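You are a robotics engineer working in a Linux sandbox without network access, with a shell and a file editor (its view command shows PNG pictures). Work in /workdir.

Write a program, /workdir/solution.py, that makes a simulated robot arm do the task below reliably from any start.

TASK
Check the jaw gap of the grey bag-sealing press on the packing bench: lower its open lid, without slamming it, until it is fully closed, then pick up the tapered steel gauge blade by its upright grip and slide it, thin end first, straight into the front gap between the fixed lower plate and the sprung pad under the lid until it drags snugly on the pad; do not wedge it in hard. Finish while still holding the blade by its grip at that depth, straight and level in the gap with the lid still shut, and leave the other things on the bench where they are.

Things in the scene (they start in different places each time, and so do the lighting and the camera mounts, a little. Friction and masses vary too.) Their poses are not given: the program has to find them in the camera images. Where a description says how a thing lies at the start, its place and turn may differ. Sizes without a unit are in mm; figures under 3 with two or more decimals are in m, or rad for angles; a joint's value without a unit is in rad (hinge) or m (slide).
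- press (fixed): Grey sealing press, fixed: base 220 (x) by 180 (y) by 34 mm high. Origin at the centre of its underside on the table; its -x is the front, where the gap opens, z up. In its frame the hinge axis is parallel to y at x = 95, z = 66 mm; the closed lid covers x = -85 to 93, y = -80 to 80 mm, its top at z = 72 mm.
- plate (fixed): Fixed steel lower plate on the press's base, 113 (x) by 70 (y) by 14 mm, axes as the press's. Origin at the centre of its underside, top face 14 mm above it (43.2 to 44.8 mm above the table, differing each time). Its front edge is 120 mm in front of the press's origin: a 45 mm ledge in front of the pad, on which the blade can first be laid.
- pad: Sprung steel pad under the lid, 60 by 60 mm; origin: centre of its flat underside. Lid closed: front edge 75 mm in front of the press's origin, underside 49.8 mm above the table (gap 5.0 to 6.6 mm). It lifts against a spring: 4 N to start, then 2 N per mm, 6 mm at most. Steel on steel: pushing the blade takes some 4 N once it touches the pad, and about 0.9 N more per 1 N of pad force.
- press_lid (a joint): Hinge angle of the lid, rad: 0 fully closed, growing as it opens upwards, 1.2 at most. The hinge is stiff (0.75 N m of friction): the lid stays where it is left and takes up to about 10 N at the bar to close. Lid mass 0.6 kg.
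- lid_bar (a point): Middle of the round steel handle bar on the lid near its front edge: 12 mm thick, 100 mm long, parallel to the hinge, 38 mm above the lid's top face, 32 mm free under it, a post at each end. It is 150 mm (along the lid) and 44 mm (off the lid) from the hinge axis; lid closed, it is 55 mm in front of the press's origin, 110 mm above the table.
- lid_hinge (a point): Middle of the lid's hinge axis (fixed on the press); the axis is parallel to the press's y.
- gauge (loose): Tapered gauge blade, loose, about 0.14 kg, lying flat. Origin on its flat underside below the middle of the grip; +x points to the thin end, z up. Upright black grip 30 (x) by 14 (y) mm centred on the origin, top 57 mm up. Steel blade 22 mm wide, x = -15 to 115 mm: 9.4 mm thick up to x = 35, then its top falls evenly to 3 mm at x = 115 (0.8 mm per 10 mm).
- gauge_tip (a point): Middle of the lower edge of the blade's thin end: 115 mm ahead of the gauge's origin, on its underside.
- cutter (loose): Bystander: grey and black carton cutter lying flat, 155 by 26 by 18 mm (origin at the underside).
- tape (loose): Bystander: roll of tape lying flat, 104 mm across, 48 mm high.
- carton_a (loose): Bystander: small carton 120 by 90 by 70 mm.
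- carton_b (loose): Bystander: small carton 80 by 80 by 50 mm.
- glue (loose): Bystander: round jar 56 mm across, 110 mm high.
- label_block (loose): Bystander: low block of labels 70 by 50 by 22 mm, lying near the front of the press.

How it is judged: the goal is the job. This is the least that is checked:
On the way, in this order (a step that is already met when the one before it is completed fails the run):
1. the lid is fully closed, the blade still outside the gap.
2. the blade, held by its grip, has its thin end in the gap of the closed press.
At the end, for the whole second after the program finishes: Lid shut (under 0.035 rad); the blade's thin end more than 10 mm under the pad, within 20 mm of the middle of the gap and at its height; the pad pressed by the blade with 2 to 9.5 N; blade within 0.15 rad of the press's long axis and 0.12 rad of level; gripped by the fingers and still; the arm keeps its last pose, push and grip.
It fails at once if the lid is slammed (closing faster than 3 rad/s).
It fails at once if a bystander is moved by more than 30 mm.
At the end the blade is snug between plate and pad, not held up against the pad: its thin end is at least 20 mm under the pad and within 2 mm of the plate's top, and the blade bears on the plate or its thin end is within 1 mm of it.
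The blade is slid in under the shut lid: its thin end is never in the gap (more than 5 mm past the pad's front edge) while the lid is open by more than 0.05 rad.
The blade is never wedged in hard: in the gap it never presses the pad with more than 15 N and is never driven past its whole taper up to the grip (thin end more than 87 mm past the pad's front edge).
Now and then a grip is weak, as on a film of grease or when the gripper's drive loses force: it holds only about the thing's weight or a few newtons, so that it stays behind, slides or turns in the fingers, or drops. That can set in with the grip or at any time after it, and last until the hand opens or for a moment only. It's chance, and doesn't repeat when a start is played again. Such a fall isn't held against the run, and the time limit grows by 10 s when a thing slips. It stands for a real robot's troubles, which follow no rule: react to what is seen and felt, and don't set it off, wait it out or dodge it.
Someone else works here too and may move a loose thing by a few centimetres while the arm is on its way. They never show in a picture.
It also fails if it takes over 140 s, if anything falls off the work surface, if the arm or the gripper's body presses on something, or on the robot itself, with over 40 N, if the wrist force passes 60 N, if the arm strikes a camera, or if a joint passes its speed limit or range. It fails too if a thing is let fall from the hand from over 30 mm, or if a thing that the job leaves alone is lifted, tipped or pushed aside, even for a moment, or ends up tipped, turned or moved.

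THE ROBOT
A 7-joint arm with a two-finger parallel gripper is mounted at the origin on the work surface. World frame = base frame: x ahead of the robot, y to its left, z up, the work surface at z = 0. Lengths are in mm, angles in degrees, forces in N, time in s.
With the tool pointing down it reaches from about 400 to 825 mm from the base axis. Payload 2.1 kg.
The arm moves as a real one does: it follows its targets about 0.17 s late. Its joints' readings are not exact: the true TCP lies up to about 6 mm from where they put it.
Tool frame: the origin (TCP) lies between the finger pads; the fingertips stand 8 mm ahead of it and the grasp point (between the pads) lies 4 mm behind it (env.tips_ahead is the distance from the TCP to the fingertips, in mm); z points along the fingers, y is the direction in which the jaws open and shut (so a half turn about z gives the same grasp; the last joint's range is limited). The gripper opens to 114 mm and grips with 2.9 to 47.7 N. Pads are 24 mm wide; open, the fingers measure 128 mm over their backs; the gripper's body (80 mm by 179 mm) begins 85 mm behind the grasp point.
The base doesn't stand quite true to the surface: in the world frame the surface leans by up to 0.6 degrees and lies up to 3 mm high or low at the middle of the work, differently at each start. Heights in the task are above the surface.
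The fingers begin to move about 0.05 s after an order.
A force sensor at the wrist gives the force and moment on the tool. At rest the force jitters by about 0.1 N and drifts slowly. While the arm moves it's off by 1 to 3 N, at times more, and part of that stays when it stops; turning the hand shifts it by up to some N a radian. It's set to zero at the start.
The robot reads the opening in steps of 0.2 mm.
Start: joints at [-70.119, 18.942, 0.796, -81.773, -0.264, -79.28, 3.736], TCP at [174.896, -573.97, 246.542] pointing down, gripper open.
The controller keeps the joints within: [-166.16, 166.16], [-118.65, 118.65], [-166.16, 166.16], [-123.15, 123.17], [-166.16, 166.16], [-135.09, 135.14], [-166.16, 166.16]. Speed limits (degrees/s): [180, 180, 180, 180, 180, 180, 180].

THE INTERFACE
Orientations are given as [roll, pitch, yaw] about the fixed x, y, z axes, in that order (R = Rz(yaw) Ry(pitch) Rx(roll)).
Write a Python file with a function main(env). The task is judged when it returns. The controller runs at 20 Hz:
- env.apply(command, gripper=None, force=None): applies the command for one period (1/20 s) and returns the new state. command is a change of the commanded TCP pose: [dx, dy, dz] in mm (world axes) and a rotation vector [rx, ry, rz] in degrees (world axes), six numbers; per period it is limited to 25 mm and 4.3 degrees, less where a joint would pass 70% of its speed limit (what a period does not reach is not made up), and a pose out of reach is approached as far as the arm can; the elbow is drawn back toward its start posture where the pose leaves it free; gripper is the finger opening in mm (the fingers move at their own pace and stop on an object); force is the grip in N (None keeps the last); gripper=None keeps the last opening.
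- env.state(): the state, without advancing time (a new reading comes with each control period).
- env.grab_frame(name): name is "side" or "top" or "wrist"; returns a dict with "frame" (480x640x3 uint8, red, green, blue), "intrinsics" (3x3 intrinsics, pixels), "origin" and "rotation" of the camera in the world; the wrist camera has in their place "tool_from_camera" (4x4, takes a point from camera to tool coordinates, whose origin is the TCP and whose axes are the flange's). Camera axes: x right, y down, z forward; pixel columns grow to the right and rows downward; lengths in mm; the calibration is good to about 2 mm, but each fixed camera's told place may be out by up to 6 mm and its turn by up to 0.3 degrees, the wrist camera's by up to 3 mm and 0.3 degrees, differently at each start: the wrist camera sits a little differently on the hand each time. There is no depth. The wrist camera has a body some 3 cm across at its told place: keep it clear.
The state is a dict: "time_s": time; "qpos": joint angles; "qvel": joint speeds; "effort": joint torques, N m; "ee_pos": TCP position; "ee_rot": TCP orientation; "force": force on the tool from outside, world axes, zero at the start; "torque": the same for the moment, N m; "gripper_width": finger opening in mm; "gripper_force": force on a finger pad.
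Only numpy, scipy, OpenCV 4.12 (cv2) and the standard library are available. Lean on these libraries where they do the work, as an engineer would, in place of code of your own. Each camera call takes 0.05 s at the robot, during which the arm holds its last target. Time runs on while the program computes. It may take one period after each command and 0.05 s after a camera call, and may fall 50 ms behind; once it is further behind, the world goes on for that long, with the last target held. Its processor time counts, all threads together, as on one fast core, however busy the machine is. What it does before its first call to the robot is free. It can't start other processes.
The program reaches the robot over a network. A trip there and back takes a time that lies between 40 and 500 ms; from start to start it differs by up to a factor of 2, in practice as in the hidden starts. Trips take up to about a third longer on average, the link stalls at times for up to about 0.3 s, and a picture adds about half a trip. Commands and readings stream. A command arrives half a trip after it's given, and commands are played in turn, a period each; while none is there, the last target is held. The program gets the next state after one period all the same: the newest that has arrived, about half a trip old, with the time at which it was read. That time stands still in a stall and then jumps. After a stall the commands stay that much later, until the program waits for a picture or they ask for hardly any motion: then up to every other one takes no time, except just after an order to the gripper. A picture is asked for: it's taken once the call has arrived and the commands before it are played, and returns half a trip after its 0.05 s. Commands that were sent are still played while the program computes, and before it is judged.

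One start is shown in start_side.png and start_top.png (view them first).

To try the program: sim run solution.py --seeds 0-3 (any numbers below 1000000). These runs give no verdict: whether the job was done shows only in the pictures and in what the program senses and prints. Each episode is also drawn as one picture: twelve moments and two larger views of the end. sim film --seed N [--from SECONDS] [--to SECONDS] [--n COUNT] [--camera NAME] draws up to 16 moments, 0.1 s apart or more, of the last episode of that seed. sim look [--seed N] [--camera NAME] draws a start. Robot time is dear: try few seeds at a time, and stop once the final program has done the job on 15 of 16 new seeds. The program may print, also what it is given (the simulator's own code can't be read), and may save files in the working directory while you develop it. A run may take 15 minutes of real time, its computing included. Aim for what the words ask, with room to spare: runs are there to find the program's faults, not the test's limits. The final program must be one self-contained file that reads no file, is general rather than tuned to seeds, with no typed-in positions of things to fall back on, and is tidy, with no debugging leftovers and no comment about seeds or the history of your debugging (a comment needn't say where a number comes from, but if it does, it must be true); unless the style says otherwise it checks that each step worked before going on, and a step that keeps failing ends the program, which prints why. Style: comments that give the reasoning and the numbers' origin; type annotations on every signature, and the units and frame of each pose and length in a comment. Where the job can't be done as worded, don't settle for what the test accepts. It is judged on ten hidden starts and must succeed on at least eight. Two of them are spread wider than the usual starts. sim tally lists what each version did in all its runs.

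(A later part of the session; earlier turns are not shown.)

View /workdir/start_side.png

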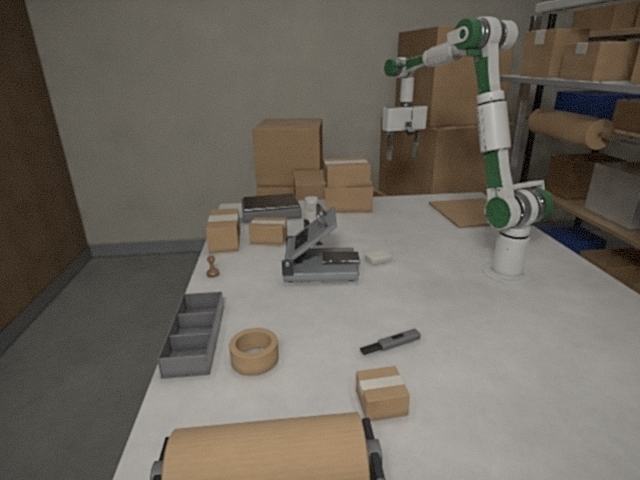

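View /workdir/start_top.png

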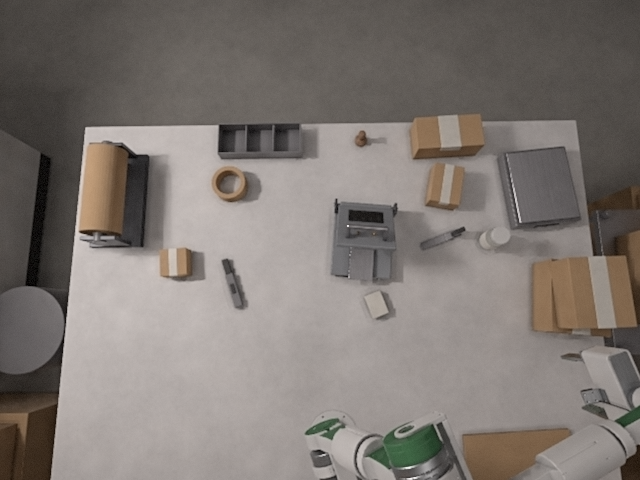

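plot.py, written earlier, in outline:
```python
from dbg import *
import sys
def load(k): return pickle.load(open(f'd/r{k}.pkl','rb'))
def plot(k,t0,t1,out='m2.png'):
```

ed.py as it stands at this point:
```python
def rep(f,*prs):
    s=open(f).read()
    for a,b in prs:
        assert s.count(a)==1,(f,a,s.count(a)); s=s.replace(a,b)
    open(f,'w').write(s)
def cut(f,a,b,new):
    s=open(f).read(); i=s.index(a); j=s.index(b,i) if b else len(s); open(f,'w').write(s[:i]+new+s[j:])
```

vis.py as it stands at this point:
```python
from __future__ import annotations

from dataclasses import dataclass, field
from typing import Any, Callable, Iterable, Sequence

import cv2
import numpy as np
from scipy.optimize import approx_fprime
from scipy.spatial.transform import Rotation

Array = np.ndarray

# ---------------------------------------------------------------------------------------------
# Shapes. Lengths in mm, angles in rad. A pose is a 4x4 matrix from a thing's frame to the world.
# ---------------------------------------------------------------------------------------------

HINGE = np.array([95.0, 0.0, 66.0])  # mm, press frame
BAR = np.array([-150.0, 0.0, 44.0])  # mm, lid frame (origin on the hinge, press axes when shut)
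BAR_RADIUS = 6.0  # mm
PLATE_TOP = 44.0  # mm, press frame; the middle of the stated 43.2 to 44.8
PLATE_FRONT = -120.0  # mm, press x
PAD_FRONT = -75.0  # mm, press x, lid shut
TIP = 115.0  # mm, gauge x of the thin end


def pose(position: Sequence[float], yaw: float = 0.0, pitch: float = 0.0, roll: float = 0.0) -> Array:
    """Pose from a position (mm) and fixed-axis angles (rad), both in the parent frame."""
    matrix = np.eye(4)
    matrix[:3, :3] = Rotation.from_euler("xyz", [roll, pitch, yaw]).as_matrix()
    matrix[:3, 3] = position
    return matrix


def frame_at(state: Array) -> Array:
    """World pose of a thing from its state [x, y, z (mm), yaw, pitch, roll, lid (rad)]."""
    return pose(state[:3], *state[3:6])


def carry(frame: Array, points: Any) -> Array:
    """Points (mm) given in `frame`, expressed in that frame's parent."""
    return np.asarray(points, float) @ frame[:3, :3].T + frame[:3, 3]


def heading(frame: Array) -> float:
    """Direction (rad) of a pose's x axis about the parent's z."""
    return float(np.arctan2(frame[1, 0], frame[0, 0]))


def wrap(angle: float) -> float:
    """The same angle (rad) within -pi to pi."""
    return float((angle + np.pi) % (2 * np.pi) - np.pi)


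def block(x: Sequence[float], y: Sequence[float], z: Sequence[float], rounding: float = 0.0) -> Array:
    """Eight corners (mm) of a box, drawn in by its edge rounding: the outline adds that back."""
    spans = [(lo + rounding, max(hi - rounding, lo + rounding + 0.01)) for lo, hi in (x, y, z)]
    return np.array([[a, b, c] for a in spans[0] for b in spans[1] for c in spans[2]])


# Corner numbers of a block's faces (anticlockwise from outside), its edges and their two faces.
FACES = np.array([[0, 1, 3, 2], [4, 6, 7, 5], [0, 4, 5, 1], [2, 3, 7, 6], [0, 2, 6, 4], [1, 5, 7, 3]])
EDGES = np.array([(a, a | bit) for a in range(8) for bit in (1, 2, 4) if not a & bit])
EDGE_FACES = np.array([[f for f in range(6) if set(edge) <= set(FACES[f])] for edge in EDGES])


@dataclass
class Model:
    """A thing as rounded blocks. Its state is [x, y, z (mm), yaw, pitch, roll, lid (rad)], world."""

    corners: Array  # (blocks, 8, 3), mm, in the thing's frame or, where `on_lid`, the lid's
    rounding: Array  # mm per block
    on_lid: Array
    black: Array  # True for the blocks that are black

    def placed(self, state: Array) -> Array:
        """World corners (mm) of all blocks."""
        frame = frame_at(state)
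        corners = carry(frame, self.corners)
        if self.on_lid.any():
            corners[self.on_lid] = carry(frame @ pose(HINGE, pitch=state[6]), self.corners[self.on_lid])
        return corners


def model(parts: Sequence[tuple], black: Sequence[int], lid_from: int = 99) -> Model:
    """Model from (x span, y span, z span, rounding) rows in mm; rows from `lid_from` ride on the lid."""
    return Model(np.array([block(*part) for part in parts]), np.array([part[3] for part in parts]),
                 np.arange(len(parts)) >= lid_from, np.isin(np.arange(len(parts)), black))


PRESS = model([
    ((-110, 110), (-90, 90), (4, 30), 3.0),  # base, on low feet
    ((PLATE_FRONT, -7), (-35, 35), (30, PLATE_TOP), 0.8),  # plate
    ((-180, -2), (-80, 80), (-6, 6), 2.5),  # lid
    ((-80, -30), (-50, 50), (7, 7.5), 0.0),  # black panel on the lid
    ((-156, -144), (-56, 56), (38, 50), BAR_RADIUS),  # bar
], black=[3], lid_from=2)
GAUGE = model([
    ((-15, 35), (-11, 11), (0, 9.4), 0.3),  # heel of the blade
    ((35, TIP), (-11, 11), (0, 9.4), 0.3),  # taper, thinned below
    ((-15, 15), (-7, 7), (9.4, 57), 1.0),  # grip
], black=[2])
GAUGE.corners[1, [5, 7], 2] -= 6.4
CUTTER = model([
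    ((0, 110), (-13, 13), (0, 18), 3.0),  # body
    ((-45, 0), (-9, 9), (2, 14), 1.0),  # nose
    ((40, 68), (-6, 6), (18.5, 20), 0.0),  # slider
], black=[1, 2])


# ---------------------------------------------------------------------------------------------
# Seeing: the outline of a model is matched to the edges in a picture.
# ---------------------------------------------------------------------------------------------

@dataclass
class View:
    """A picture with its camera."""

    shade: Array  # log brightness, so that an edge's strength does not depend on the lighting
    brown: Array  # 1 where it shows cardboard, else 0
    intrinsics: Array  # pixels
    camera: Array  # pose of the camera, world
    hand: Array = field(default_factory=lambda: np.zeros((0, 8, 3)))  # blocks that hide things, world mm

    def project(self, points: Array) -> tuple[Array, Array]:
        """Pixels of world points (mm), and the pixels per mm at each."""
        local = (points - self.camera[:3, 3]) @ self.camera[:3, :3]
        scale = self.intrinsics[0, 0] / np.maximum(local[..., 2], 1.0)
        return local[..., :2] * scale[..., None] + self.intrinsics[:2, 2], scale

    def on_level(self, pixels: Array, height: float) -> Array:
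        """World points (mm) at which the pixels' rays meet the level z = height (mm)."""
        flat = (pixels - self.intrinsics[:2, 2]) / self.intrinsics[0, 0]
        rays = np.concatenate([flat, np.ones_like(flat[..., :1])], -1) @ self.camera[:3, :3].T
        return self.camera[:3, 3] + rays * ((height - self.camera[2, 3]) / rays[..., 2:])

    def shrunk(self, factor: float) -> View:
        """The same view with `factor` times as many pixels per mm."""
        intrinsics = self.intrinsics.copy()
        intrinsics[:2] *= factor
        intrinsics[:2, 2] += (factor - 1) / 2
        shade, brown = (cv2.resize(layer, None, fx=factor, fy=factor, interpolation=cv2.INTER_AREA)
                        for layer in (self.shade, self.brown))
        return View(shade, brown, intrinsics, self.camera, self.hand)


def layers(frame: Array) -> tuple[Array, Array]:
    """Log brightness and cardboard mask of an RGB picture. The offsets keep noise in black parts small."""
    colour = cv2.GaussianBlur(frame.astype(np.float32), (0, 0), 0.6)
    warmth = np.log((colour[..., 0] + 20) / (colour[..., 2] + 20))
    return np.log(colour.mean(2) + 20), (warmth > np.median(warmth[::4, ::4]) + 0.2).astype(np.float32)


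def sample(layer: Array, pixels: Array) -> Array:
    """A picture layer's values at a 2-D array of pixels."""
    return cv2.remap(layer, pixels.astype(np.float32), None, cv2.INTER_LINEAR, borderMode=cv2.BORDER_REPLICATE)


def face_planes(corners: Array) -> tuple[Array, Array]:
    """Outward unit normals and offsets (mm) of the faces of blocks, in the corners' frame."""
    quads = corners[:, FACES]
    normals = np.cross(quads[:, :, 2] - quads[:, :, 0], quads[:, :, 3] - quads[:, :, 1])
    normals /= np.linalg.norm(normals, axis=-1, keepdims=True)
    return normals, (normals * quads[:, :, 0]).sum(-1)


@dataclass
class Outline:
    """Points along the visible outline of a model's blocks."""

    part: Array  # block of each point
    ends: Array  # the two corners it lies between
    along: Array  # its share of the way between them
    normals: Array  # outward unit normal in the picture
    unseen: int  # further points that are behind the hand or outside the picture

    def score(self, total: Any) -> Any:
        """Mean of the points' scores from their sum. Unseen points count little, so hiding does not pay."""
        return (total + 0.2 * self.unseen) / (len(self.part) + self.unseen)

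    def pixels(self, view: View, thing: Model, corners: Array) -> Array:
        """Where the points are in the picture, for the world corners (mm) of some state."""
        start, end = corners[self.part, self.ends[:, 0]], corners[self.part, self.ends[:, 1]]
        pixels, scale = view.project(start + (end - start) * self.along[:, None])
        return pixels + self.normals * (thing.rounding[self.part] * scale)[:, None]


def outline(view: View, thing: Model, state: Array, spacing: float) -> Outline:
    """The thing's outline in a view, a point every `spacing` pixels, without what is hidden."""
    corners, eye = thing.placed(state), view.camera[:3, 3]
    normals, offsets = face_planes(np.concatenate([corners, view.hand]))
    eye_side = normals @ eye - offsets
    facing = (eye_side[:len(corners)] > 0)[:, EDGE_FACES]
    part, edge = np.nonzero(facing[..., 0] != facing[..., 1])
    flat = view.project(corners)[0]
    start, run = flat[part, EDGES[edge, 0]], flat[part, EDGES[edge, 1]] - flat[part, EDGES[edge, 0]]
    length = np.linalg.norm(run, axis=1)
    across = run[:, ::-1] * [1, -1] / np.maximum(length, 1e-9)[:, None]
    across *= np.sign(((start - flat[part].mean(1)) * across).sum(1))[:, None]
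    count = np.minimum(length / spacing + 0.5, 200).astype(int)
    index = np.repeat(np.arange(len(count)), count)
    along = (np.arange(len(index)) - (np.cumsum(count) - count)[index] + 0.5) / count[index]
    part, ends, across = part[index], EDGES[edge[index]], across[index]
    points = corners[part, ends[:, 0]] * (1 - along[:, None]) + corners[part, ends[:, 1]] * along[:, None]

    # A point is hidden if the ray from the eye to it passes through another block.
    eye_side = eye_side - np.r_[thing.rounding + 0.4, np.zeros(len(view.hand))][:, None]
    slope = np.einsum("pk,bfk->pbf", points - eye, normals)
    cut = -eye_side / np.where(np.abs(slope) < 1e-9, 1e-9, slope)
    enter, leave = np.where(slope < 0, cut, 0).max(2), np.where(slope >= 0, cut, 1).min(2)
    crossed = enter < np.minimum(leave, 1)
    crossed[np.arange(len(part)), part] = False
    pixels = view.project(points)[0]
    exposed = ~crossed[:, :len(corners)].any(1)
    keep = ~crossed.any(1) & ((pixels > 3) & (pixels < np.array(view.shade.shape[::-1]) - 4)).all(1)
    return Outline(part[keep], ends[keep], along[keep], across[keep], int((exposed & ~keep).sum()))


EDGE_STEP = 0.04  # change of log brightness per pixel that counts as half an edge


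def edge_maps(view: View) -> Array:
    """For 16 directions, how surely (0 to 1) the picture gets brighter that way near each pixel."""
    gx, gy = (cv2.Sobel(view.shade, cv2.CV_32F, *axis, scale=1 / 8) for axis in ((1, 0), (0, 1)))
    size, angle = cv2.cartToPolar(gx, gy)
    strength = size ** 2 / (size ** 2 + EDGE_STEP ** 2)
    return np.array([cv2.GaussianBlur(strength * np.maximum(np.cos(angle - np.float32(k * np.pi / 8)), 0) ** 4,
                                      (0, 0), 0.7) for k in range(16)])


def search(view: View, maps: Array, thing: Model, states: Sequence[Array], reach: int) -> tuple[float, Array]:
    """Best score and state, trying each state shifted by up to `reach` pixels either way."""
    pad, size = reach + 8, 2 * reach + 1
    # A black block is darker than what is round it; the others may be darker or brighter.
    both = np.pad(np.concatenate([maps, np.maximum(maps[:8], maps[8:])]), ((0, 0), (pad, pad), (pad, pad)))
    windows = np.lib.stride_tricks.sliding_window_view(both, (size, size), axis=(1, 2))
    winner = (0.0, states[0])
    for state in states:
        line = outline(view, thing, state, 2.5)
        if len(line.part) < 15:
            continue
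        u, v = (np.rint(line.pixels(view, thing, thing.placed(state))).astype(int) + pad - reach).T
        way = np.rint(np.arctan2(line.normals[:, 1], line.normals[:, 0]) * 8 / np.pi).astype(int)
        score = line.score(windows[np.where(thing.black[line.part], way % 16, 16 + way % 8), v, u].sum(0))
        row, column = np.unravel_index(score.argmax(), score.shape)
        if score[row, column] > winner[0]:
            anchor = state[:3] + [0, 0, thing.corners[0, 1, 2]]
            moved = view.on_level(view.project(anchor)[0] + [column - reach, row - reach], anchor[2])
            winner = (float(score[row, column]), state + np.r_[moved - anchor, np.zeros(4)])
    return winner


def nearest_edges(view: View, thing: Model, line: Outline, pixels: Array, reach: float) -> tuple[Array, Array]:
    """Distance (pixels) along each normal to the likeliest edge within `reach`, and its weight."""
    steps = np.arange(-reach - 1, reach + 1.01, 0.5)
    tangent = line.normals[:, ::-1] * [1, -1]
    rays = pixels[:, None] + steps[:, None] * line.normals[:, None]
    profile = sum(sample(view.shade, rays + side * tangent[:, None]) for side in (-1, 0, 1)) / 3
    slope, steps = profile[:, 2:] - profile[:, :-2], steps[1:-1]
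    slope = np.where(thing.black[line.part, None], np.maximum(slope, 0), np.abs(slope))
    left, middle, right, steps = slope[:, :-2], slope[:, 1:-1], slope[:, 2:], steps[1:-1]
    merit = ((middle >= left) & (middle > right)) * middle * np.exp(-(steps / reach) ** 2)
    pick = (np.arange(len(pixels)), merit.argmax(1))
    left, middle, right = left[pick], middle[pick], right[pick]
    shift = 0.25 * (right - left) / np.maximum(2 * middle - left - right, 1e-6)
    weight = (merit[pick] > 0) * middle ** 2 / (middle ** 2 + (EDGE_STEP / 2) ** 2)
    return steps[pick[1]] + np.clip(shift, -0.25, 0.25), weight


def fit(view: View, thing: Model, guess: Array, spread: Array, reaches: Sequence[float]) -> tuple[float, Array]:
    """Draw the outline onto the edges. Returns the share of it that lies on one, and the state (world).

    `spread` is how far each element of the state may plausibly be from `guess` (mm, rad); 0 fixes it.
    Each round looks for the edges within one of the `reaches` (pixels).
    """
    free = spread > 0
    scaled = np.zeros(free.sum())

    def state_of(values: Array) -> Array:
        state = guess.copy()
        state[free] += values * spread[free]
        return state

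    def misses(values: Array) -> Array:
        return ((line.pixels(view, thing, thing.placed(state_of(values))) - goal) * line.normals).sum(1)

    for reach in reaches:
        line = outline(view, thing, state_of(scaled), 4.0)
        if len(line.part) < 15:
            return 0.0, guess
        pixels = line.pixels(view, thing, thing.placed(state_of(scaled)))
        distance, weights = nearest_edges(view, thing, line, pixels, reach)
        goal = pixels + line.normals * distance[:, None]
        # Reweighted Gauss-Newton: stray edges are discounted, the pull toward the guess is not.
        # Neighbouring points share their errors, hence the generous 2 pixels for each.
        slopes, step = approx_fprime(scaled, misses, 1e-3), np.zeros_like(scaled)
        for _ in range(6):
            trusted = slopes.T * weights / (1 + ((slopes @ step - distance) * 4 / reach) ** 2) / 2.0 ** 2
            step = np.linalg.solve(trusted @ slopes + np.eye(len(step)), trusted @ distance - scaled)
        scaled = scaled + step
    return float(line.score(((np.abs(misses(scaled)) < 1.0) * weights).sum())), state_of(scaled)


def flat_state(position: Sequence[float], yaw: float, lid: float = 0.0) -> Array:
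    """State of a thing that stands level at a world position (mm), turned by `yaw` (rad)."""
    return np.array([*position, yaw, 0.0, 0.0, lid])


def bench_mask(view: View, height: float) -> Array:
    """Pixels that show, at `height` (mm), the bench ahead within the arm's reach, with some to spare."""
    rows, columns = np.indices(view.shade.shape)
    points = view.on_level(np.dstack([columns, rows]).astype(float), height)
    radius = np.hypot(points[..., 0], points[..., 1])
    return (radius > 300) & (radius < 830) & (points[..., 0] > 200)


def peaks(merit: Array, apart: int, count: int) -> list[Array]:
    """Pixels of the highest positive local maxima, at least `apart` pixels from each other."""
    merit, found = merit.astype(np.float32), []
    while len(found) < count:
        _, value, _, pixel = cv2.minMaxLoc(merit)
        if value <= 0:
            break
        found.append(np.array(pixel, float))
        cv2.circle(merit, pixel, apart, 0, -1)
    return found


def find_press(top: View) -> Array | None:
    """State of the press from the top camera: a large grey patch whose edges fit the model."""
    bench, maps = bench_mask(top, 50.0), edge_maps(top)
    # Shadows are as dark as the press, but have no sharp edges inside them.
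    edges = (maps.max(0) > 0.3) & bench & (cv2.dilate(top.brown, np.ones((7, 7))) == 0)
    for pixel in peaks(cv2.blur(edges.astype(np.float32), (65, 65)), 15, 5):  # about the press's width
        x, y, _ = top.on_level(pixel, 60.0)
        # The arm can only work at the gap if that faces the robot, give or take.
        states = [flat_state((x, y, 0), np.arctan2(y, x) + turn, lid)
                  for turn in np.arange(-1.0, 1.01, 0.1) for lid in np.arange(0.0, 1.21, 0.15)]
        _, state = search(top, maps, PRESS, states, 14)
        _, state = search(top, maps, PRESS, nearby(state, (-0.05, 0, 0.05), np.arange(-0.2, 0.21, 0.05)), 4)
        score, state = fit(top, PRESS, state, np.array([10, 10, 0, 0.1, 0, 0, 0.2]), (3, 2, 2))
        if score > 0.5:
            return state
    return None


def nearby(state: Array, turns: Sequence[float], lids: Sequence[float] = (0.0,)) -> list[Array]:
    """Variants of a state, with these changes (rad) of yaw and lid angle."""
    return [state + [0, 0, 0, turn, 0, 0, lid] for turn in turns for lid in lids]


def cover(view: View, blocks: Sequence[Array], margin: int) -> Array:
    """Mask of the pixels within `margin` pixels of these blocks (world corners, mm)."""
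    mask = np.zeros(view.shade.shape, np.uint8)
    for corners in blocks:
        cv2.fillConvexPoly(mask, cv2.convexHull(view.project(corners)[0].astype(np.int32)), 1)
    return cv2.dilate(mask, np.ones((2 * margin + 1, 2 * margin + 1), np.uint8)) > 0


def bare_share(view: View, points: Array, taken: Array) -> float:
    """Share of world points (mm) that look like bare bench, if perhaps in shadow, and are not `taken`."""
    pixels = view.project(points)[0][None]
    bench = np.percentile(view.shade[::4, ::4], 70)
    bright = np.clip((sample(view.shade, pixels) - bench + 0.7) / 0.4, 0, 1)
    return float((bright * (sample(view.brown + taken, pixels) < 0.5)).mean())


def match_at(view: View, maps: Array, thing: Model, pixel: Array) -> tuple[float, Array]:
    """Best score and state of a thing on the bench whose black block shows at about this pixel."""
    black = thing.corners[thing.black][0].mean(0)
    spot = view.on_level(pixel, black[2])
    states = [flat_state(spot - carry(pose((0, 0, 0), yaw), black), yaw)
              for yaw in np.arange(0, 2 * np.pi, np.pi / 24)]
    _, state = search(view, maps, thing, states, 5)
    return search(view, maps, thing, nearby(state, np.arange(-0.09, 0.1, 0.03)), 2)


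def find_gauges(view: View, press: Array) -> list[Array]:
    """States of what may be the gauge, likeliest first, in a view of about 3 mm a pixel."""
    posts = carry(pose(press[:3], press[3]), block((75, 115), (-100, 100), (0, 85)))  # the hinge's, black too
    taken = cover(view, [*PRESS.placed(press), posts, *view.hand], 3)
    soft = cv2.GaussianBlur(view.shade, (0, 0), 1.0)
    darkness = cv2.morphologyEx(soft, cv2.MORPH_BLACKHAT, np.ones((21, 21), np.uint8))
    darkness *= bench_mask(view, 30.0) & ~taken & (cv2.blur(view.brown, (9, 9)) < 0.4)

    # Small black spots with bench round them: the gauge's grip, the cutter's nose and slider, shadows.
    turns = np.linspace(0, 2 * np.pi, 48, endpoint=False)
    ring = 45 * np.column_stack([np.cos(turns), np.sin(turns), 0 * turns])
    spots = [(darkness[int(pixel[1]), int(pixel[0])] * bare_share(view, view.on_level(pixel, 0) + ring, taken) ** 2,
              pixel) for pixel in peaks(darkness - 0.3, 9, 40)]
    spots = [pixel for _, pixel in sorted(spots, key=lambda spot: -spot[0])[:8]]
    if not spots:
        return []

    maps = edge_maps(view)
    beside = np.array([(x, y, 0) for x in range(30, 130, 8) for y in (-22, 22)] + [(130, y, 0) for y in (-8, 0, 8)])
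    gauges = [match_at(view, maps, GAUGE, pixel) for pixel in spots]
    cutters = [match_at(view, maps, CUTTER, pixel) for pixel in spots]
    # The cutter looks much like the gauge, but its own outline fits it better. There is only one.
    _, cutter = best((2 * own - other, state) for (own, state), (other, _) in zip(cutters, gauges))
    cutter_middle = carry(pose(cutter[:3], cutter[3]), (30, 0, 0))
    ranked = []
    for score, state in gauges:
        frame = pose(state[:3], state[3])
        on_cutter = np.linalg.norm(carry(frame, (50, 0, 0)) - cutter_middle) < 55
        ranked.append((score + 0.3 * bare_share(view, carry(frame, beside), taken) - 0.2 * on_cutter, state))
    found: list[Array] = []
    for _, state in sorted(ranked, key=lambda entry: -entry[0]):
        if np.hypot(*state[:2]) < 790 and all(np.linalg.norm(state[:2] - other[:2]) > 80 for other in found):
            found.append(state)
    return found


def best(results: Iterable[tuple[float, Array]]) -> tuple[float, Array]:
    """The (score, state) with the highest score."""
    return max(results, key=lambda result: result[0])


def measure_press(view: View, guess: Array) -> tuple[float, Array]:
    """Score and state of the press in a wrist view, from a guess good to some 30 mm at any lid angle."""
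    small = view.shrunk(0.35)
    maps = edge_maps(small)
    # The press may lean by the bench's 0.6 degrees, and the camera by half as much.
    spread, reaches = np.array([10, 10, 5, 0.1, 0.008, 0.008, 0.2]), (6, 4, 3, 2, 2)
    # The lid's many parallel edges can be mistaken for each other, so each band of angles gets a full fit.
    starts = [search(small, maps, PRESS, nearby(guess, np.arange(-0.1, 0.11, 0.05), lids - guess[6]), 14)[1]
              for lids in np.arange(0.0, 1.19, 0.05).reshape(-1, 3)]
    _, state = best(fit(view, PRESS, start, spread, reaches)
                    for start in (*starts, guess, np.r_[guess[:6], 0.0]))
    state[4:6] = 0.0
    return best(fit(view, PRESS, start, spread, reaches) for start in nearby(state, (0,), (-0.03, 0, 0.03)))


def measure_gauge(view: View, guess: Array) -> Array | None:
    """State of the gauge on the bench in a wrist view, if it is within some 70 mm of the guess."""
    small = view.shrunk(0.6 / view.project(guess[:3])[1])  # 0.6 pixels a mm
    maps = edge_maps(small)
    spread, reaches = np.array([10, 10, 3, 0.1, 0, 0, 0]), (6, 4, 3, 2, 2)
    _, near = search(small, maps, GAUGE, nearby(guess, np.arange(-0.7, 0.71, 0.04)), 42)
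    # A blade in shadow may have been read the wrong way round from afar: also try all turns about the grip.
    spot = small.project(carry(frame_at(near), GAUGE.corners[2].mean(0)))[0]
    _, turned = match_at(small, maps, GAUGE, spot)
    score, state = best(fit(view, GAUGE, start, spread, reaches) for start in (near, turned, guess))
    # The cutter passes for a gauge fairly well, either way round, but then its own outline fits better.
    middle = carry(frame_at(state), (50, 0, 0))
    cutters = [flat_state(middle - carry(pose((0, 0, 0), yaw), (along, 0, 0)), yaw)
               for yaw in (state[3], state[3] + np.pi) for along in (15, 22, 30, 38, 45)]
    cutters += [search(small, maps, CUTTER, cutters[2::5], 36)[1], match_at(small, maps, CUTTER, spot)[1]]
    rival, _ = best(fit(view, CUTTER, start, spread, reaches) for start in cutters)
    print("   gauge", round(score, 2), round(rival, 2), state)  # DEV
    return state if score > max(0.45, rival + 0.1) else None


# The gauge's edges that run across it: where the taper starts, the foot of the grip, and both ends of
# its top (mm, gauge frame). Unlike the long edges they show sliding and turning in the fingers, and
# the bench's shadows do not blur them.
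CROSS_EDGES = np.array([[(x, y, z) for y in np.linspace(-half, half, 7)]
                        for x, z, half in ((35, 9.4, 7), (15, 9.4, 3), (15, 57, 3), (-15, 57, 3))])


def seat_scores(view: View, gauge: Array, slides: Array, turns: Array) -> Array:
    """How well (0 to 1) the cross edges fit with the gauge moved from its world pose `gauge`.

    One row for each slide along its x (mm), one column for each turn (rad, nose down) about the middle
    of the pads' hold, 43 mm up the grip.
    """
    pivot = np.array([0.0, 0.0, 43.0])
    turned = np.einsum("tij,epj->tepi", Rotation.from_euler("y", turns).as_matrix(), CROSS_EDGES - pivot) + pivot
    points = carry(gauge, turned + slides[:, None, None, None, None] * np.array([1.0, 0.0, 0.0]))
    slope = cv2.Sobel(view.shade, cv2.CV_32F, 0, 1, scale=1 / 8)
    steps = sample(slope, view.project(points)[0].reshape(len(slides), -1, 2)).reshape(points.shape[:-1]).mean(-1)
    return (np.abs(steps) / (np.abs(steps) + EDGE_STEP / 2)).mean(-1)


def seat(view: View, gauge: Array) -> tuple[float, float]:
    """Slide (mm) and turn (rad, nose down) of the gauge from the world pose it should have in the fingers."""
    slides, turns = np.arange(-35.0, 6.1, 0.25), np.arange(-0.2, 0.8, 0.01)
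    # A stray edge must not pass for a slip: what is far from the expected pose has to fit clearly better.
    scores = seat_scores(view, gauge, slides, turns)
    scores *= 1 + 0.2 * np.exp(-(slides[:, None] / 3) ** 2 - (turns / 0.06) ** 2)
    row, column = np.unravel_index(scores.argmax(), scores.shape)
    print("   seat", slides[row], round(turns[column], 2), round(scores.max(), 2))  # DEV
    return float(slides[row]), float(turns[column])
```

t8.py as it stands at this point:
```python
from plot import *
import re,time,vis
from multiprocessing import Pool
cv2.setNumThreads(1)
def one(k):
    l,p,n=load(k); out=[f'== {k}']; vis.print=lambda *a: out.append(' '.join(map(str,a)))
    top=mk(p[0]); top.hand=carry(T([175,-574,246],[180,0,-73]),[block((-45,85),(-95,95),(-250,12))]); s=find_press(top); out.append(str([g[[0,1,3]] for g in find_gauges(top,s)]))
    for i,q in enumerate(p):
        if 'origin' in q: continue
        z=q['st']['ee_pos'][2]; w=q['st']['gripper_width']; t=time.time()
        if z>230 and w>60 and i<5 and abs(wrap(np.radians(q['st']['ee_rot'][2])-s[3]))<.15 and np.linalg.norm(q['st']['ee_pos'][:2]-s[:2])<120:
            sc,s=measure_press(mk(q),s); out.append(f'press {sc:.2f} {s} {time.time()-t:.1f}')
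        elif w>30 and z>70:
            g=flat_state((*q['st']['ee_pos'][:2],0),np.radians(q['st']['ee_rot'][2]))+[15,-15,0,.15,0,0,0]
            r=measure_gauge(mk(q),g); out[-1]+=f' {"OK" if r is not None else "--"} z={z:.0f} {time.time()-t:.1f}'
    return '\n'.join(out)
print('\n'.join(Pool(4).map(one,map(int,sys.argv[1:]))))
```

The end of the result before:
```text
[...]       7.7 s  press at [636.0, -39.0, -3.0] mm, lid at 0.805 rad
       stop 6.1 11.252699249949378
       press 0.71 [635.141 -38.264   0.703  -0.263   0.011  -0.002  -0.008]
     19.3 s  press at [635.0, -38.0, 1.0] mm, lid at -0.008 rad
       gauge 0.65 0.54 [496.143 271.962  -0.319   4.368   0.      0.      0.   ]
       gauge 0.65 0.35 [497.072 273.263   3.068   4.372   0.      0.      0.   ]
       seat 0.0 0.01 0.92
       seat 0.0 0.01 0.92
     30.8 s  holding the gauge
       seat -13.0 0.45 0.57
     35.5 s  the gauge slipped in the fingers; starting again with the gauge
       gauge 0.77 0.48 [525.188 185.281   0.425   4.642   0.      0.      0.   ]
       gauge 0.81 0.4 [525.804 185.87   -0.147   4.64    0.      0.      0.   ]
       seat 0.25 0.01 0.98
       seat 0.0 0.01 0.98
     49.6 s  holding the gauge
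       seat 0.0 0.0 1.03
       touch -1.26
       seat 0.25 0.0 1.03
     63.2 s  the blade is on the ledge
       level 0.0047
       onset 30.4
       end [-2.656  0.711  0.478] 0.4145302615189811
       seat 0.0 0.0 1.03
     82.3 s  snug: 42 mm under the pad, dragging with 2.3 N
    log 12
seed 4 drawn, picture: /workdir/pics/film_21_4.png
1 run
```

```bash
cd /workdir; sim film --seed 1 --from 33 --to 63 --n 16 --camera wrist;  python3 -c "
from plot import *
plot(11,72,94); pics(10,[5,6,7],'m1.png')
l,p,n=load(11)
cv2.imwrite('m.png',np.hstack([draw(mk(p[3]),[(GAUGE,np.array([575.44,-336.509,-0.433,1.594,0,0,0]))],3)[:1000,700:1500],draw(mk(p[5]),[(GAUGE,np.array([473.536,268.316,0.068,2.878,0,0,0]))],3)[:1000,700:1500]]))"; ls -t pics | head -1
```

View /workdir/m.png

View /workdir/m1.png

View /workdir/m2.png

```text
picture: /workdir/pics/part_0_1.png
part_0_1.png
```

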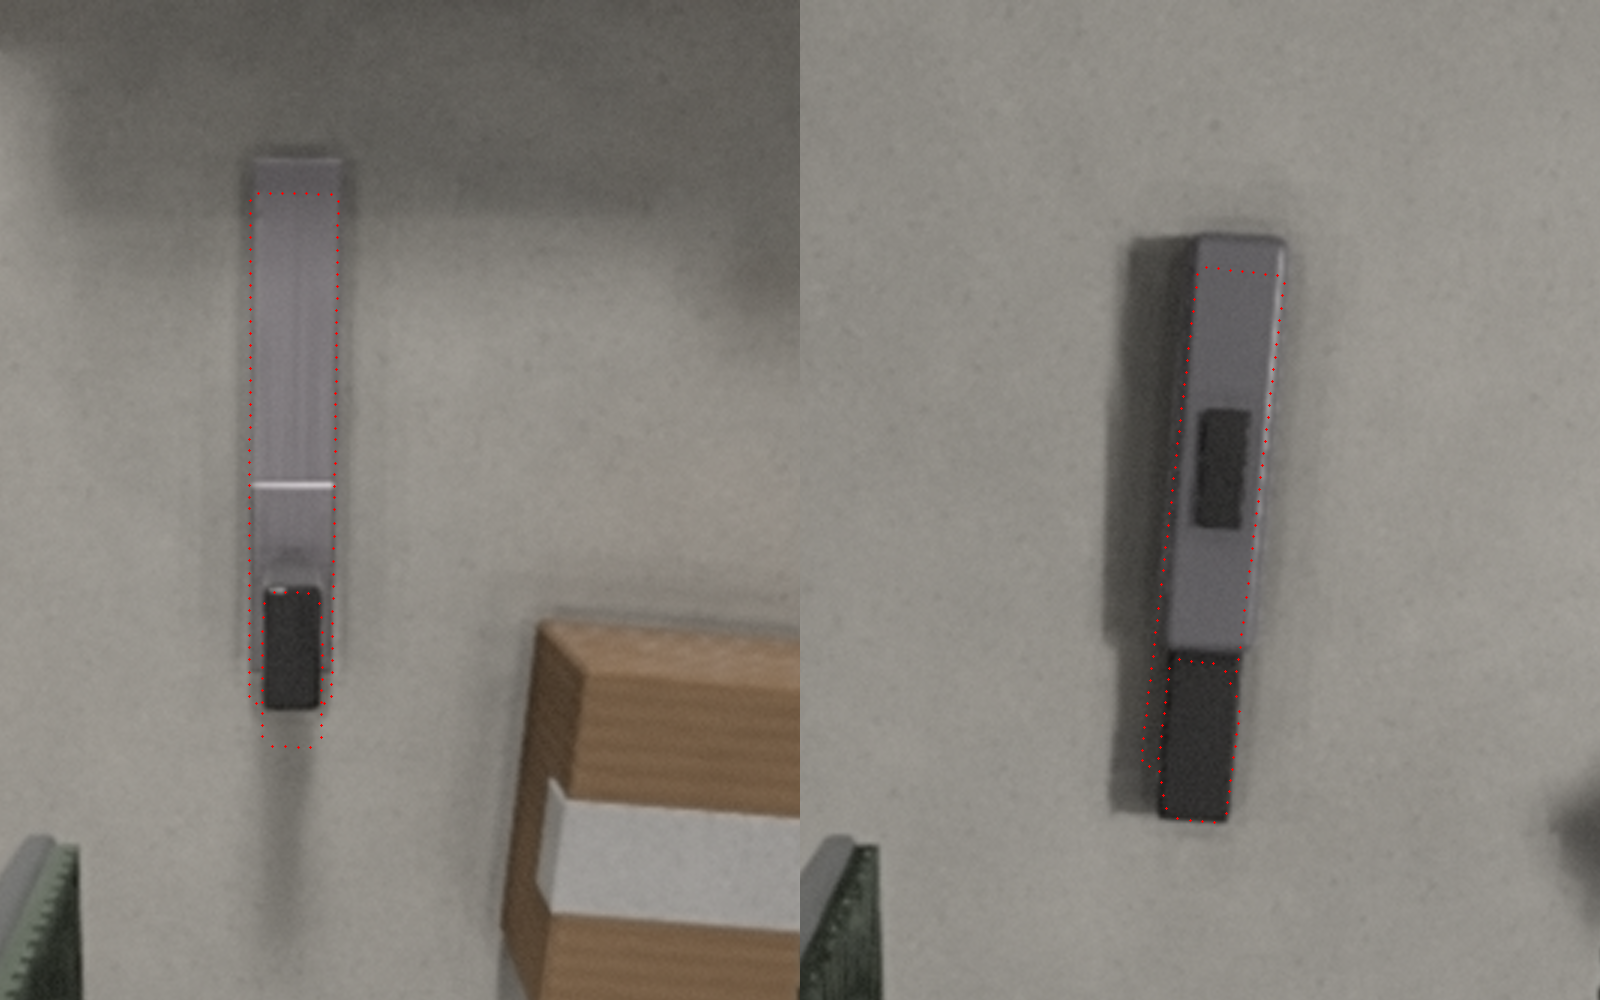

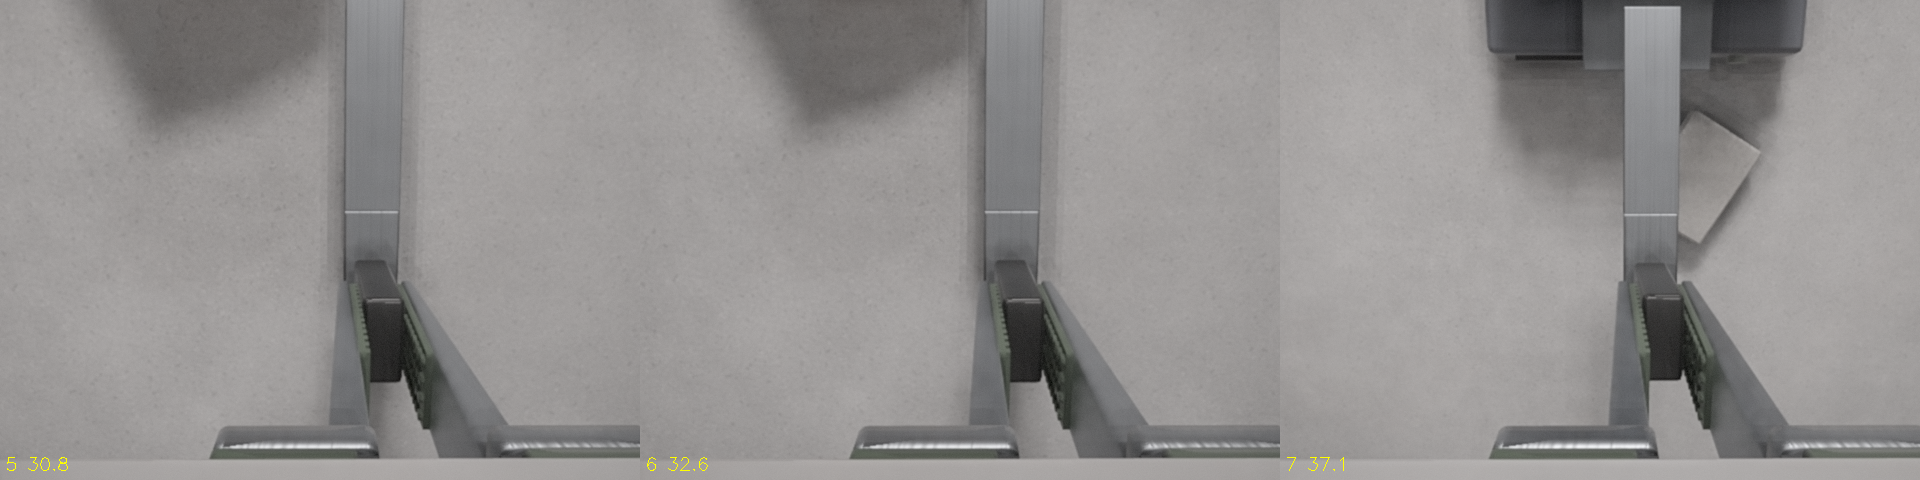

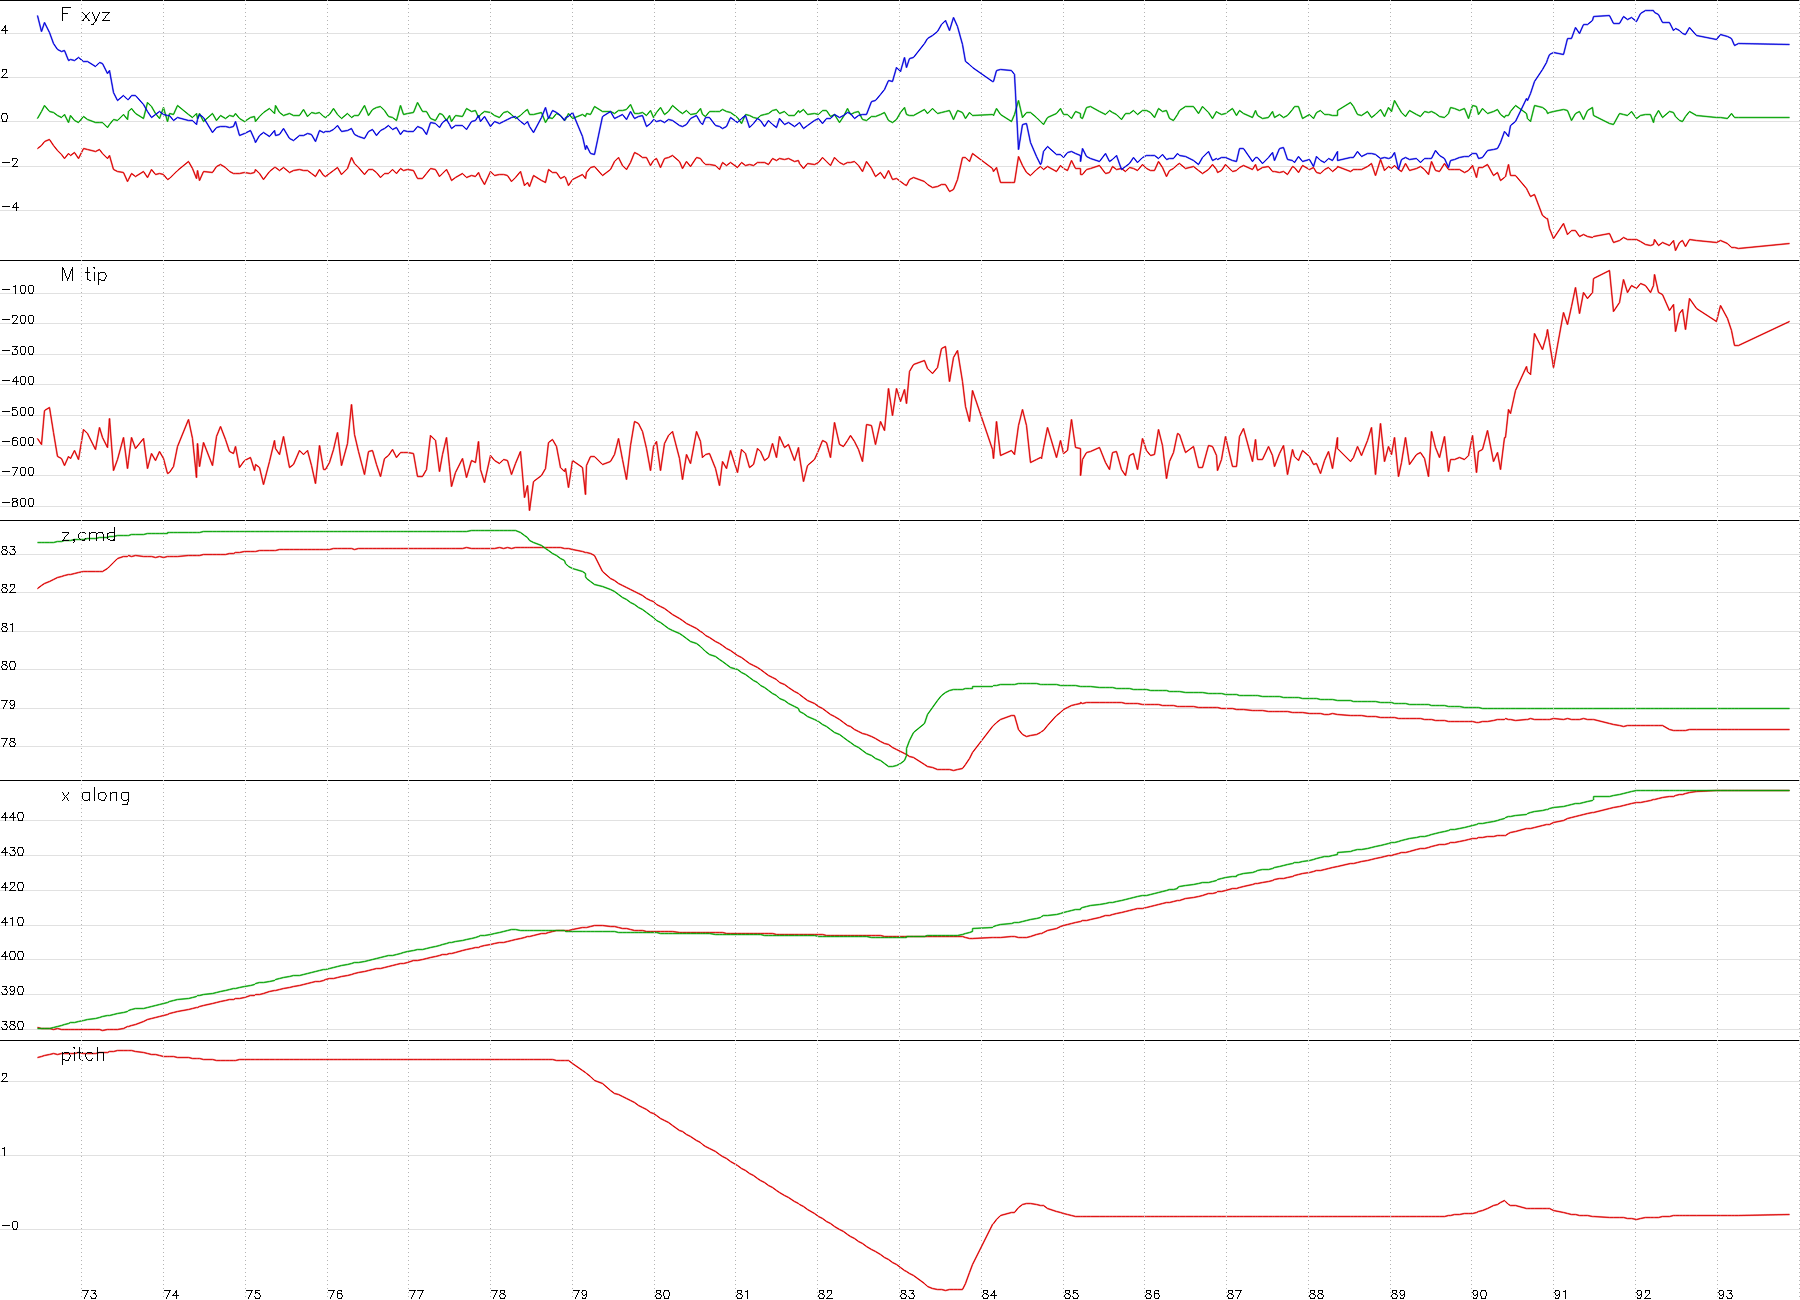

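```bash
cd /workdir; python3 - <<'E'
from ed import *
cut('vis.py','def measure_gauge',None,'''# The gauge's edges that run across it (mm, gauge frame): where the taper starts, the foot of the grip,
# both ends of its top, and the thin end. They are too short to count for much in the outline, but they
# alone fix where the gauge is along its length, and the bench's shadows do not blur them.
CROSS_EDGES = np.array([[(x, y, z) for y in np.linspace(-half, half, 7)]
                        for x, z, half in ((35, 9.4, 7), (15, 9.4, 3), (15, 57, 3), (-15, 57, 3), (TIP, 3, 7))])


def cross_scores(view: View, points: Array, ahead: Array) -> Array:
    """How well (0 to 1) sets of cross edges, as world points (mm) of shape (n, m, edges, 7, 3), fit the view.

    `ahead` is the blade's direction, world.
    """
    first = points[0, 0, 0, 0]
    way = view.project(first + ahead)[0] - view.project(first)[0]
    slope = sum(share * cv2.Sobel(view.shade, cv2.CV_32F, *axis, scale=1 / 8)
                for share, axis in zip(way / np.linalg.norm(way), ((1, 0), (0, 1))))
    pixels = view.project(points)[0].reshape(len(points), -1, 2)
    steps = np.abs(sample(slope, pixels).reshape(points.shape[:-1]).mean(-1))
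    return (steps / (steps + EDGE_STEP / 2)).mean(-1)


def align_lengthwise(view: View, state: Array) -> tuple[float, Array]:
    """Score and state (world) of a gauge on the bench, moved along itself and the line of sight to fit."""
    frame = frame_at(state)
    sight = view.camera[:3, 3] - carry(frame, (35, 0, 9.4))
    slides, heights = np.arange(-14.0, 14.1, 0.25), np.arange(-10.0, 10.1, 0.5)  # the bench is near z = 0
    shifts = slides[:, None, None] * frame[:3, 0] + (heights - state[2])[:, None] * sight / sight[2]
    scores = cross_scores(view, carry(frame, CROSS_EDGES) + shifts[:, :, None, None], frame[:3, 0])
    scores *= 1 - 0.1 * (heights / 10) ** 2
    index = np.unravel_index(scores.argmax(), scores.shape)
    return float(scores[index]), state + np.r_[shifts[index], np.zeros(4)]


def has_slider(view: View, state: Array) -> bool:
    """Whether a supposed gauge (state, world) has a dark patch midway along its blade, as the cutter has."""
    line = carry(frame_at(state), [[(x, y, 14) for x in range(30, 111)] for y in (-2, 0, 2)])
    shade = sample(view.shade, view.project(line)[0]).mean(0)
    # The patch is 28 mm long and ends sharply both ways, which a shadow hardly does.
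    step = shade[3:] - shade[:-3]
    patch = max(min(-step[start], step[start + 24:start + 33].max()) for start in range(len(step) - 33))
    print("   slider", round(patch, 2))  # DEV
    return bool(patch > 0.13)


def measure_gauge(view: View, guess: Array) -> Array | None:
    """State of the gauge on the bench in a wrist view, if it is within some 70 mm of the guess."""
    small = view.shrunk(0.6 / view.project(guess[:3])[1])  # 0.6 pixels a mm
    maps = edge_maps(small)
    _, near = search(small, maps, GAUGE, nearby(guess, np.arange(-0.7, 0.71, 0.04)), 42)
    # A blade in shadow may have been read the wrong way round from afar: also try all turns about the grip.
    _, turned = match_at(small, maps, GAUGE, small.project(carry(frame_at(near), GAUGE.corners[2].mean(0)))[0])
    _, state = best(fit(view, GAUGE, start, np.array([10, 10, 3, 0.1, 0, 0, 0]), (6, 4, 3, 2, 2))
                    for start in (near, turned, guess))
    across, state = align_lengthwise(view, state)
    score, state = fit(view, GAUGE, state, np.array([1, 1, 0, 0.02, 0, 0, 0]), (2, 2))
    slider = has_slider(view, state)  # DEV
    print("   gauge", round(score, 2), round(across, 2), slider, state)  # DEV
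    return state if score > 0.42 and across > 0.5 and not has_slider(view, state) else None


def seat(view: View, gauge: Array) -> tuple[float, float]:
    """Slide (mm, along its x) and turn (rad, nose down) of the gauge in the fingers.

    Both count from `gauge`, the world pose it should have. The thin end is not in view.
    """
    slides, turns = np.arange(-35.0, 6.1, 0.25), np.arange(-0.2, 0.8, 0.01)
    pivot = np.array([0.0, 0.0, 43.0])  # mm, gauge frame: the middle of what the pads hold
    turned = np.einsum("tij,epj->tepi", Rotation.from_euler("y", turns).as_matrix(), CROSS_EDGES[:4] - pivot) + pivot
    scores = cross_scores(view, carry(gauge, turned + slides[:, None, None, None, None] * [1, 0, 0]), gauge[:3, 0])
    # A stray edge must not pass for a slip: what is far from the expected pose has to fit clearly better.
    scores *= 1 + 0.2 * np.exp(-(slides[:, None] / 3) ** 2 - (turns / 0.06) ** 2)
    row, column = np.unravel_index(scores.argmax(), scores.shape)
    print("   seat", slides[row], round(turns[column], 2), round(scores.max(), 2))  # DEV
    return float(slides[row]), float(turns[column])
''')
E
python3 - <<'E'
s=open('/workdir/t8.py').read()
s=s.replace("r=measure_gauge(mk(q),g); out[-1]+=","n0=len(out);r=measure_gauge(mk(q),g); out[n0:]=[out[n0]+out[n0+1]]; out[-1]+=")
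open('/workdir/t8.py','w').write(s)
E
OMP_NUM_THREADS=1 python3 t8.py 0 1 2 3 4 6 7 8 9 10 11 12| grep 'gauge\|==' | sed 's/ 0\.  *0\.  *0\.  *\]/]/'
```

```text
== 0
   slider 0.0   gauge 0.67 0.76 False [ 437.24  -120.768   -2.       4.977   ] OK z=200 0.4
   slider 0.02   gauge 0.66 0.82 False [ 437.46  -121.261    0.5      4.977   ] OK z=84 0.4
== 1
   slider 0.01   gauge 0.63 0.71 False [ 432.808 -434.624   -1.       2.526   ] OK z=200 0.4
   slider 0.01   gauge 0.66 0.78 False [ 433.51  -434.669   -5.5      2.527   ] OK z=83 0.4
== 2
   slider 0.01   gauge 0.64 0.75 False [ 463.894 -197.622   -4.5      4.359   ] OK z=200 0.5
   slider 0.01   gauge 0.69 0.82 False [ 464.686 -198.095   -3.5      4.363   ] OK z=85 0.5
== 3
   slider 0.22   gauge 0.45 0.47 True [493.353 317.432   4.5    -2.509  ] -- z=200 0.5
   slider 0.01   gauge 0.78 0.71 False [ 500.622 -269.738   -2.       2.028   ] OK z=200 0.4
   slider 0.01   gauge 0.63 0.48 False [428.992 273.969   8.      0.628  ] -- z=200 0.4
   slider 0.01   gauge 0.71 0.7 False [ 501.032 -269.421   -2.       2.027   ] OK z=200 0.4
   slider 0.01   gauge 0.65 0.76 False [ 502.894 -270.167   -3.       2.03    ] OK z=83 0.4
== 4
   slider 0.02   gauge 0.69 0.7 False [ 579.844 -268.195   -0.5      2.556   ] OK z=200 0.4
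   slider 0.02   gauge 0.71 0.76 False [ 579.93  -268.203   -1.       2.557   ] OK z=84 0.4
   slider 0.01   gauge 0.19 0.25 False [766.762 324.046  -2.     -1.701  ] -- z=200 0.4
   slider 0.34   gauge 0.57 0.4 True [444.976 318.62    7.      2.531  ] -- z=200 0.4
   slider 0.01   gauge 0.7 0.71 False [ 579.621 -268.219    0.5      2.557   ] OK z=200 0.4
   slider 0.02   gauge 0.71 0.76 False [ 579.903 -268.271   -1.       2.557   ] OK z=85 0.4
   slider 0.03   gauge 0.2 0.3 False [752.245 327.78    0.5     4.504  ] -- z=200 0.4
   slider 0.02   gauge 0.3 0.49 False [512.651 -57.205   6.      4.888  ] -- z=200 0.4
   slider 0.02   gauge 0.71 0.71 False [ 579.588 -268.303    0.5      2.557   ] OK z=200 0.4
   slider 0.02   gauge 0.7 0.77 False [ 579.968 -268.188   -1.       2.558   ] OK z=85 0.4
   slider 0.01   gauge 0.31 0.51 False [512.656 -47.379   0.5    -3.002  ] -- z=200 0.4
   slider 0.03   gauge 0.22 0.29 False [749.691 325.593   3.      4.525  ] -- z=200 0.4
== 6
   slider 0.01   gauge 0.26 0.44 False [ 597.474 -637.723   -3.5     -1.44    ] -- z=200 0.4
   slider 0.01   gauge 0.66 0.71 False [ 543.229 -261.471    3.       1.311   ] OK z=200 0.4
   slider 0.02   gauge 0.63 0.77 False [ 544.785 -262.303    3.       1.314   ] OK z=85 0.4
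== 7
   slider 0.21   gauge 0.56 0.46 True [494.689 318.097  10.     -2.512  ] -- z=230 0.5
   slider 0.01   gauge 0.75 0.69 False [ 500.953 -269.177   -2.       2.03    ] OK z=230 0.4
   slider 0.01   gauge 0.71 0.74 False [ 501.482 -269.72    -4.       2.029   ] OK z=84 0.4
== 8
   slider 0.02   gauge 0.71 0.72 False [ 572.875 -292.831   -0.5      2.558   ] OK z=230 0.4
   slider 0.02   gauge 0.58 0.7 False [ 579.913 -268.19    -1.       2.554   ] OK z=85 0.4
   slider 0.03   gauge 0.7 0.76 False [ 579.871 -268.232   -0.5      2.557   ] OK z=84 0.4
== 9
   slider 0.01   gauge 0.81 0.77 False [549.448 207.544  -2.5     0.545  ] OK z=230 0.3
   slider 0.01   gauge 0.73 0.81 False [549.483 207.889  -3.      0.539  ] OK z=83 0.3
== 10
   slider 0.0   gauge 0.74 0.69 False [373.501 374.71   -3.      0.076  ] OK z=230 0.3
   slider 0.01   gauge 0.79 0.73 False [373.332 373.854  -3.      0.08   ] OK z=84 0.3
   slider 0.01   gauge 0.75 0.68 False [372.708 376.607  -5.      0.078  ] OK z=229 0.3
   slider 0.01   gauge 0.74 0.77 False [373.744 376.756  -2.      0.081  ] OK z=83 0.3
== 11
   slider 0.01   gauge 0.61 0.72 False [ 575.327 -328.08     1.       1.592   ] OK z=230 0.4
   slider 0.01   gauge 0.3 0.3 False [396.932  29.036   6.      0.385  ] -- z=230 0.4
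   slider 0.46   gauge 0.58 0.46 True [464.173 271.013  -4.5     2.877  ] -- z=230 0.4
   slider 0.01   gauge 0.63 0.79 False [ 574.869 -327.932   -1.       1.591   ] OK z=230 0.4
   slider 0.04   gauge 0.43 0.38 False [ 576.91  -358.563   -3.5      1.595   ] -- z=84 0.4
   slider 0.04   gauge 0.47 0.34 False [ 576.223 -354.644    3.5      1.585   ] -- z=83 0.4
== 12
   slider 0.02   gauge 0.71 0.7 False [497.23  275.047  -1.5     4.366  ] OK z=230 0.4
   slider 0.01   gauge 0.65 0.8 False [497.279 274.837  -1.      4.368  ] OK z=85 0.4
   slider 0.07   gauge 0.77 0.64 False [525.292 185.439  -0.5     4.642  ] OK z=233 0.4
   slider 0.07   gauge 0.8 0.83 False [525.77  185.893  -1.      4.64   ] OK z=85 0.4
```

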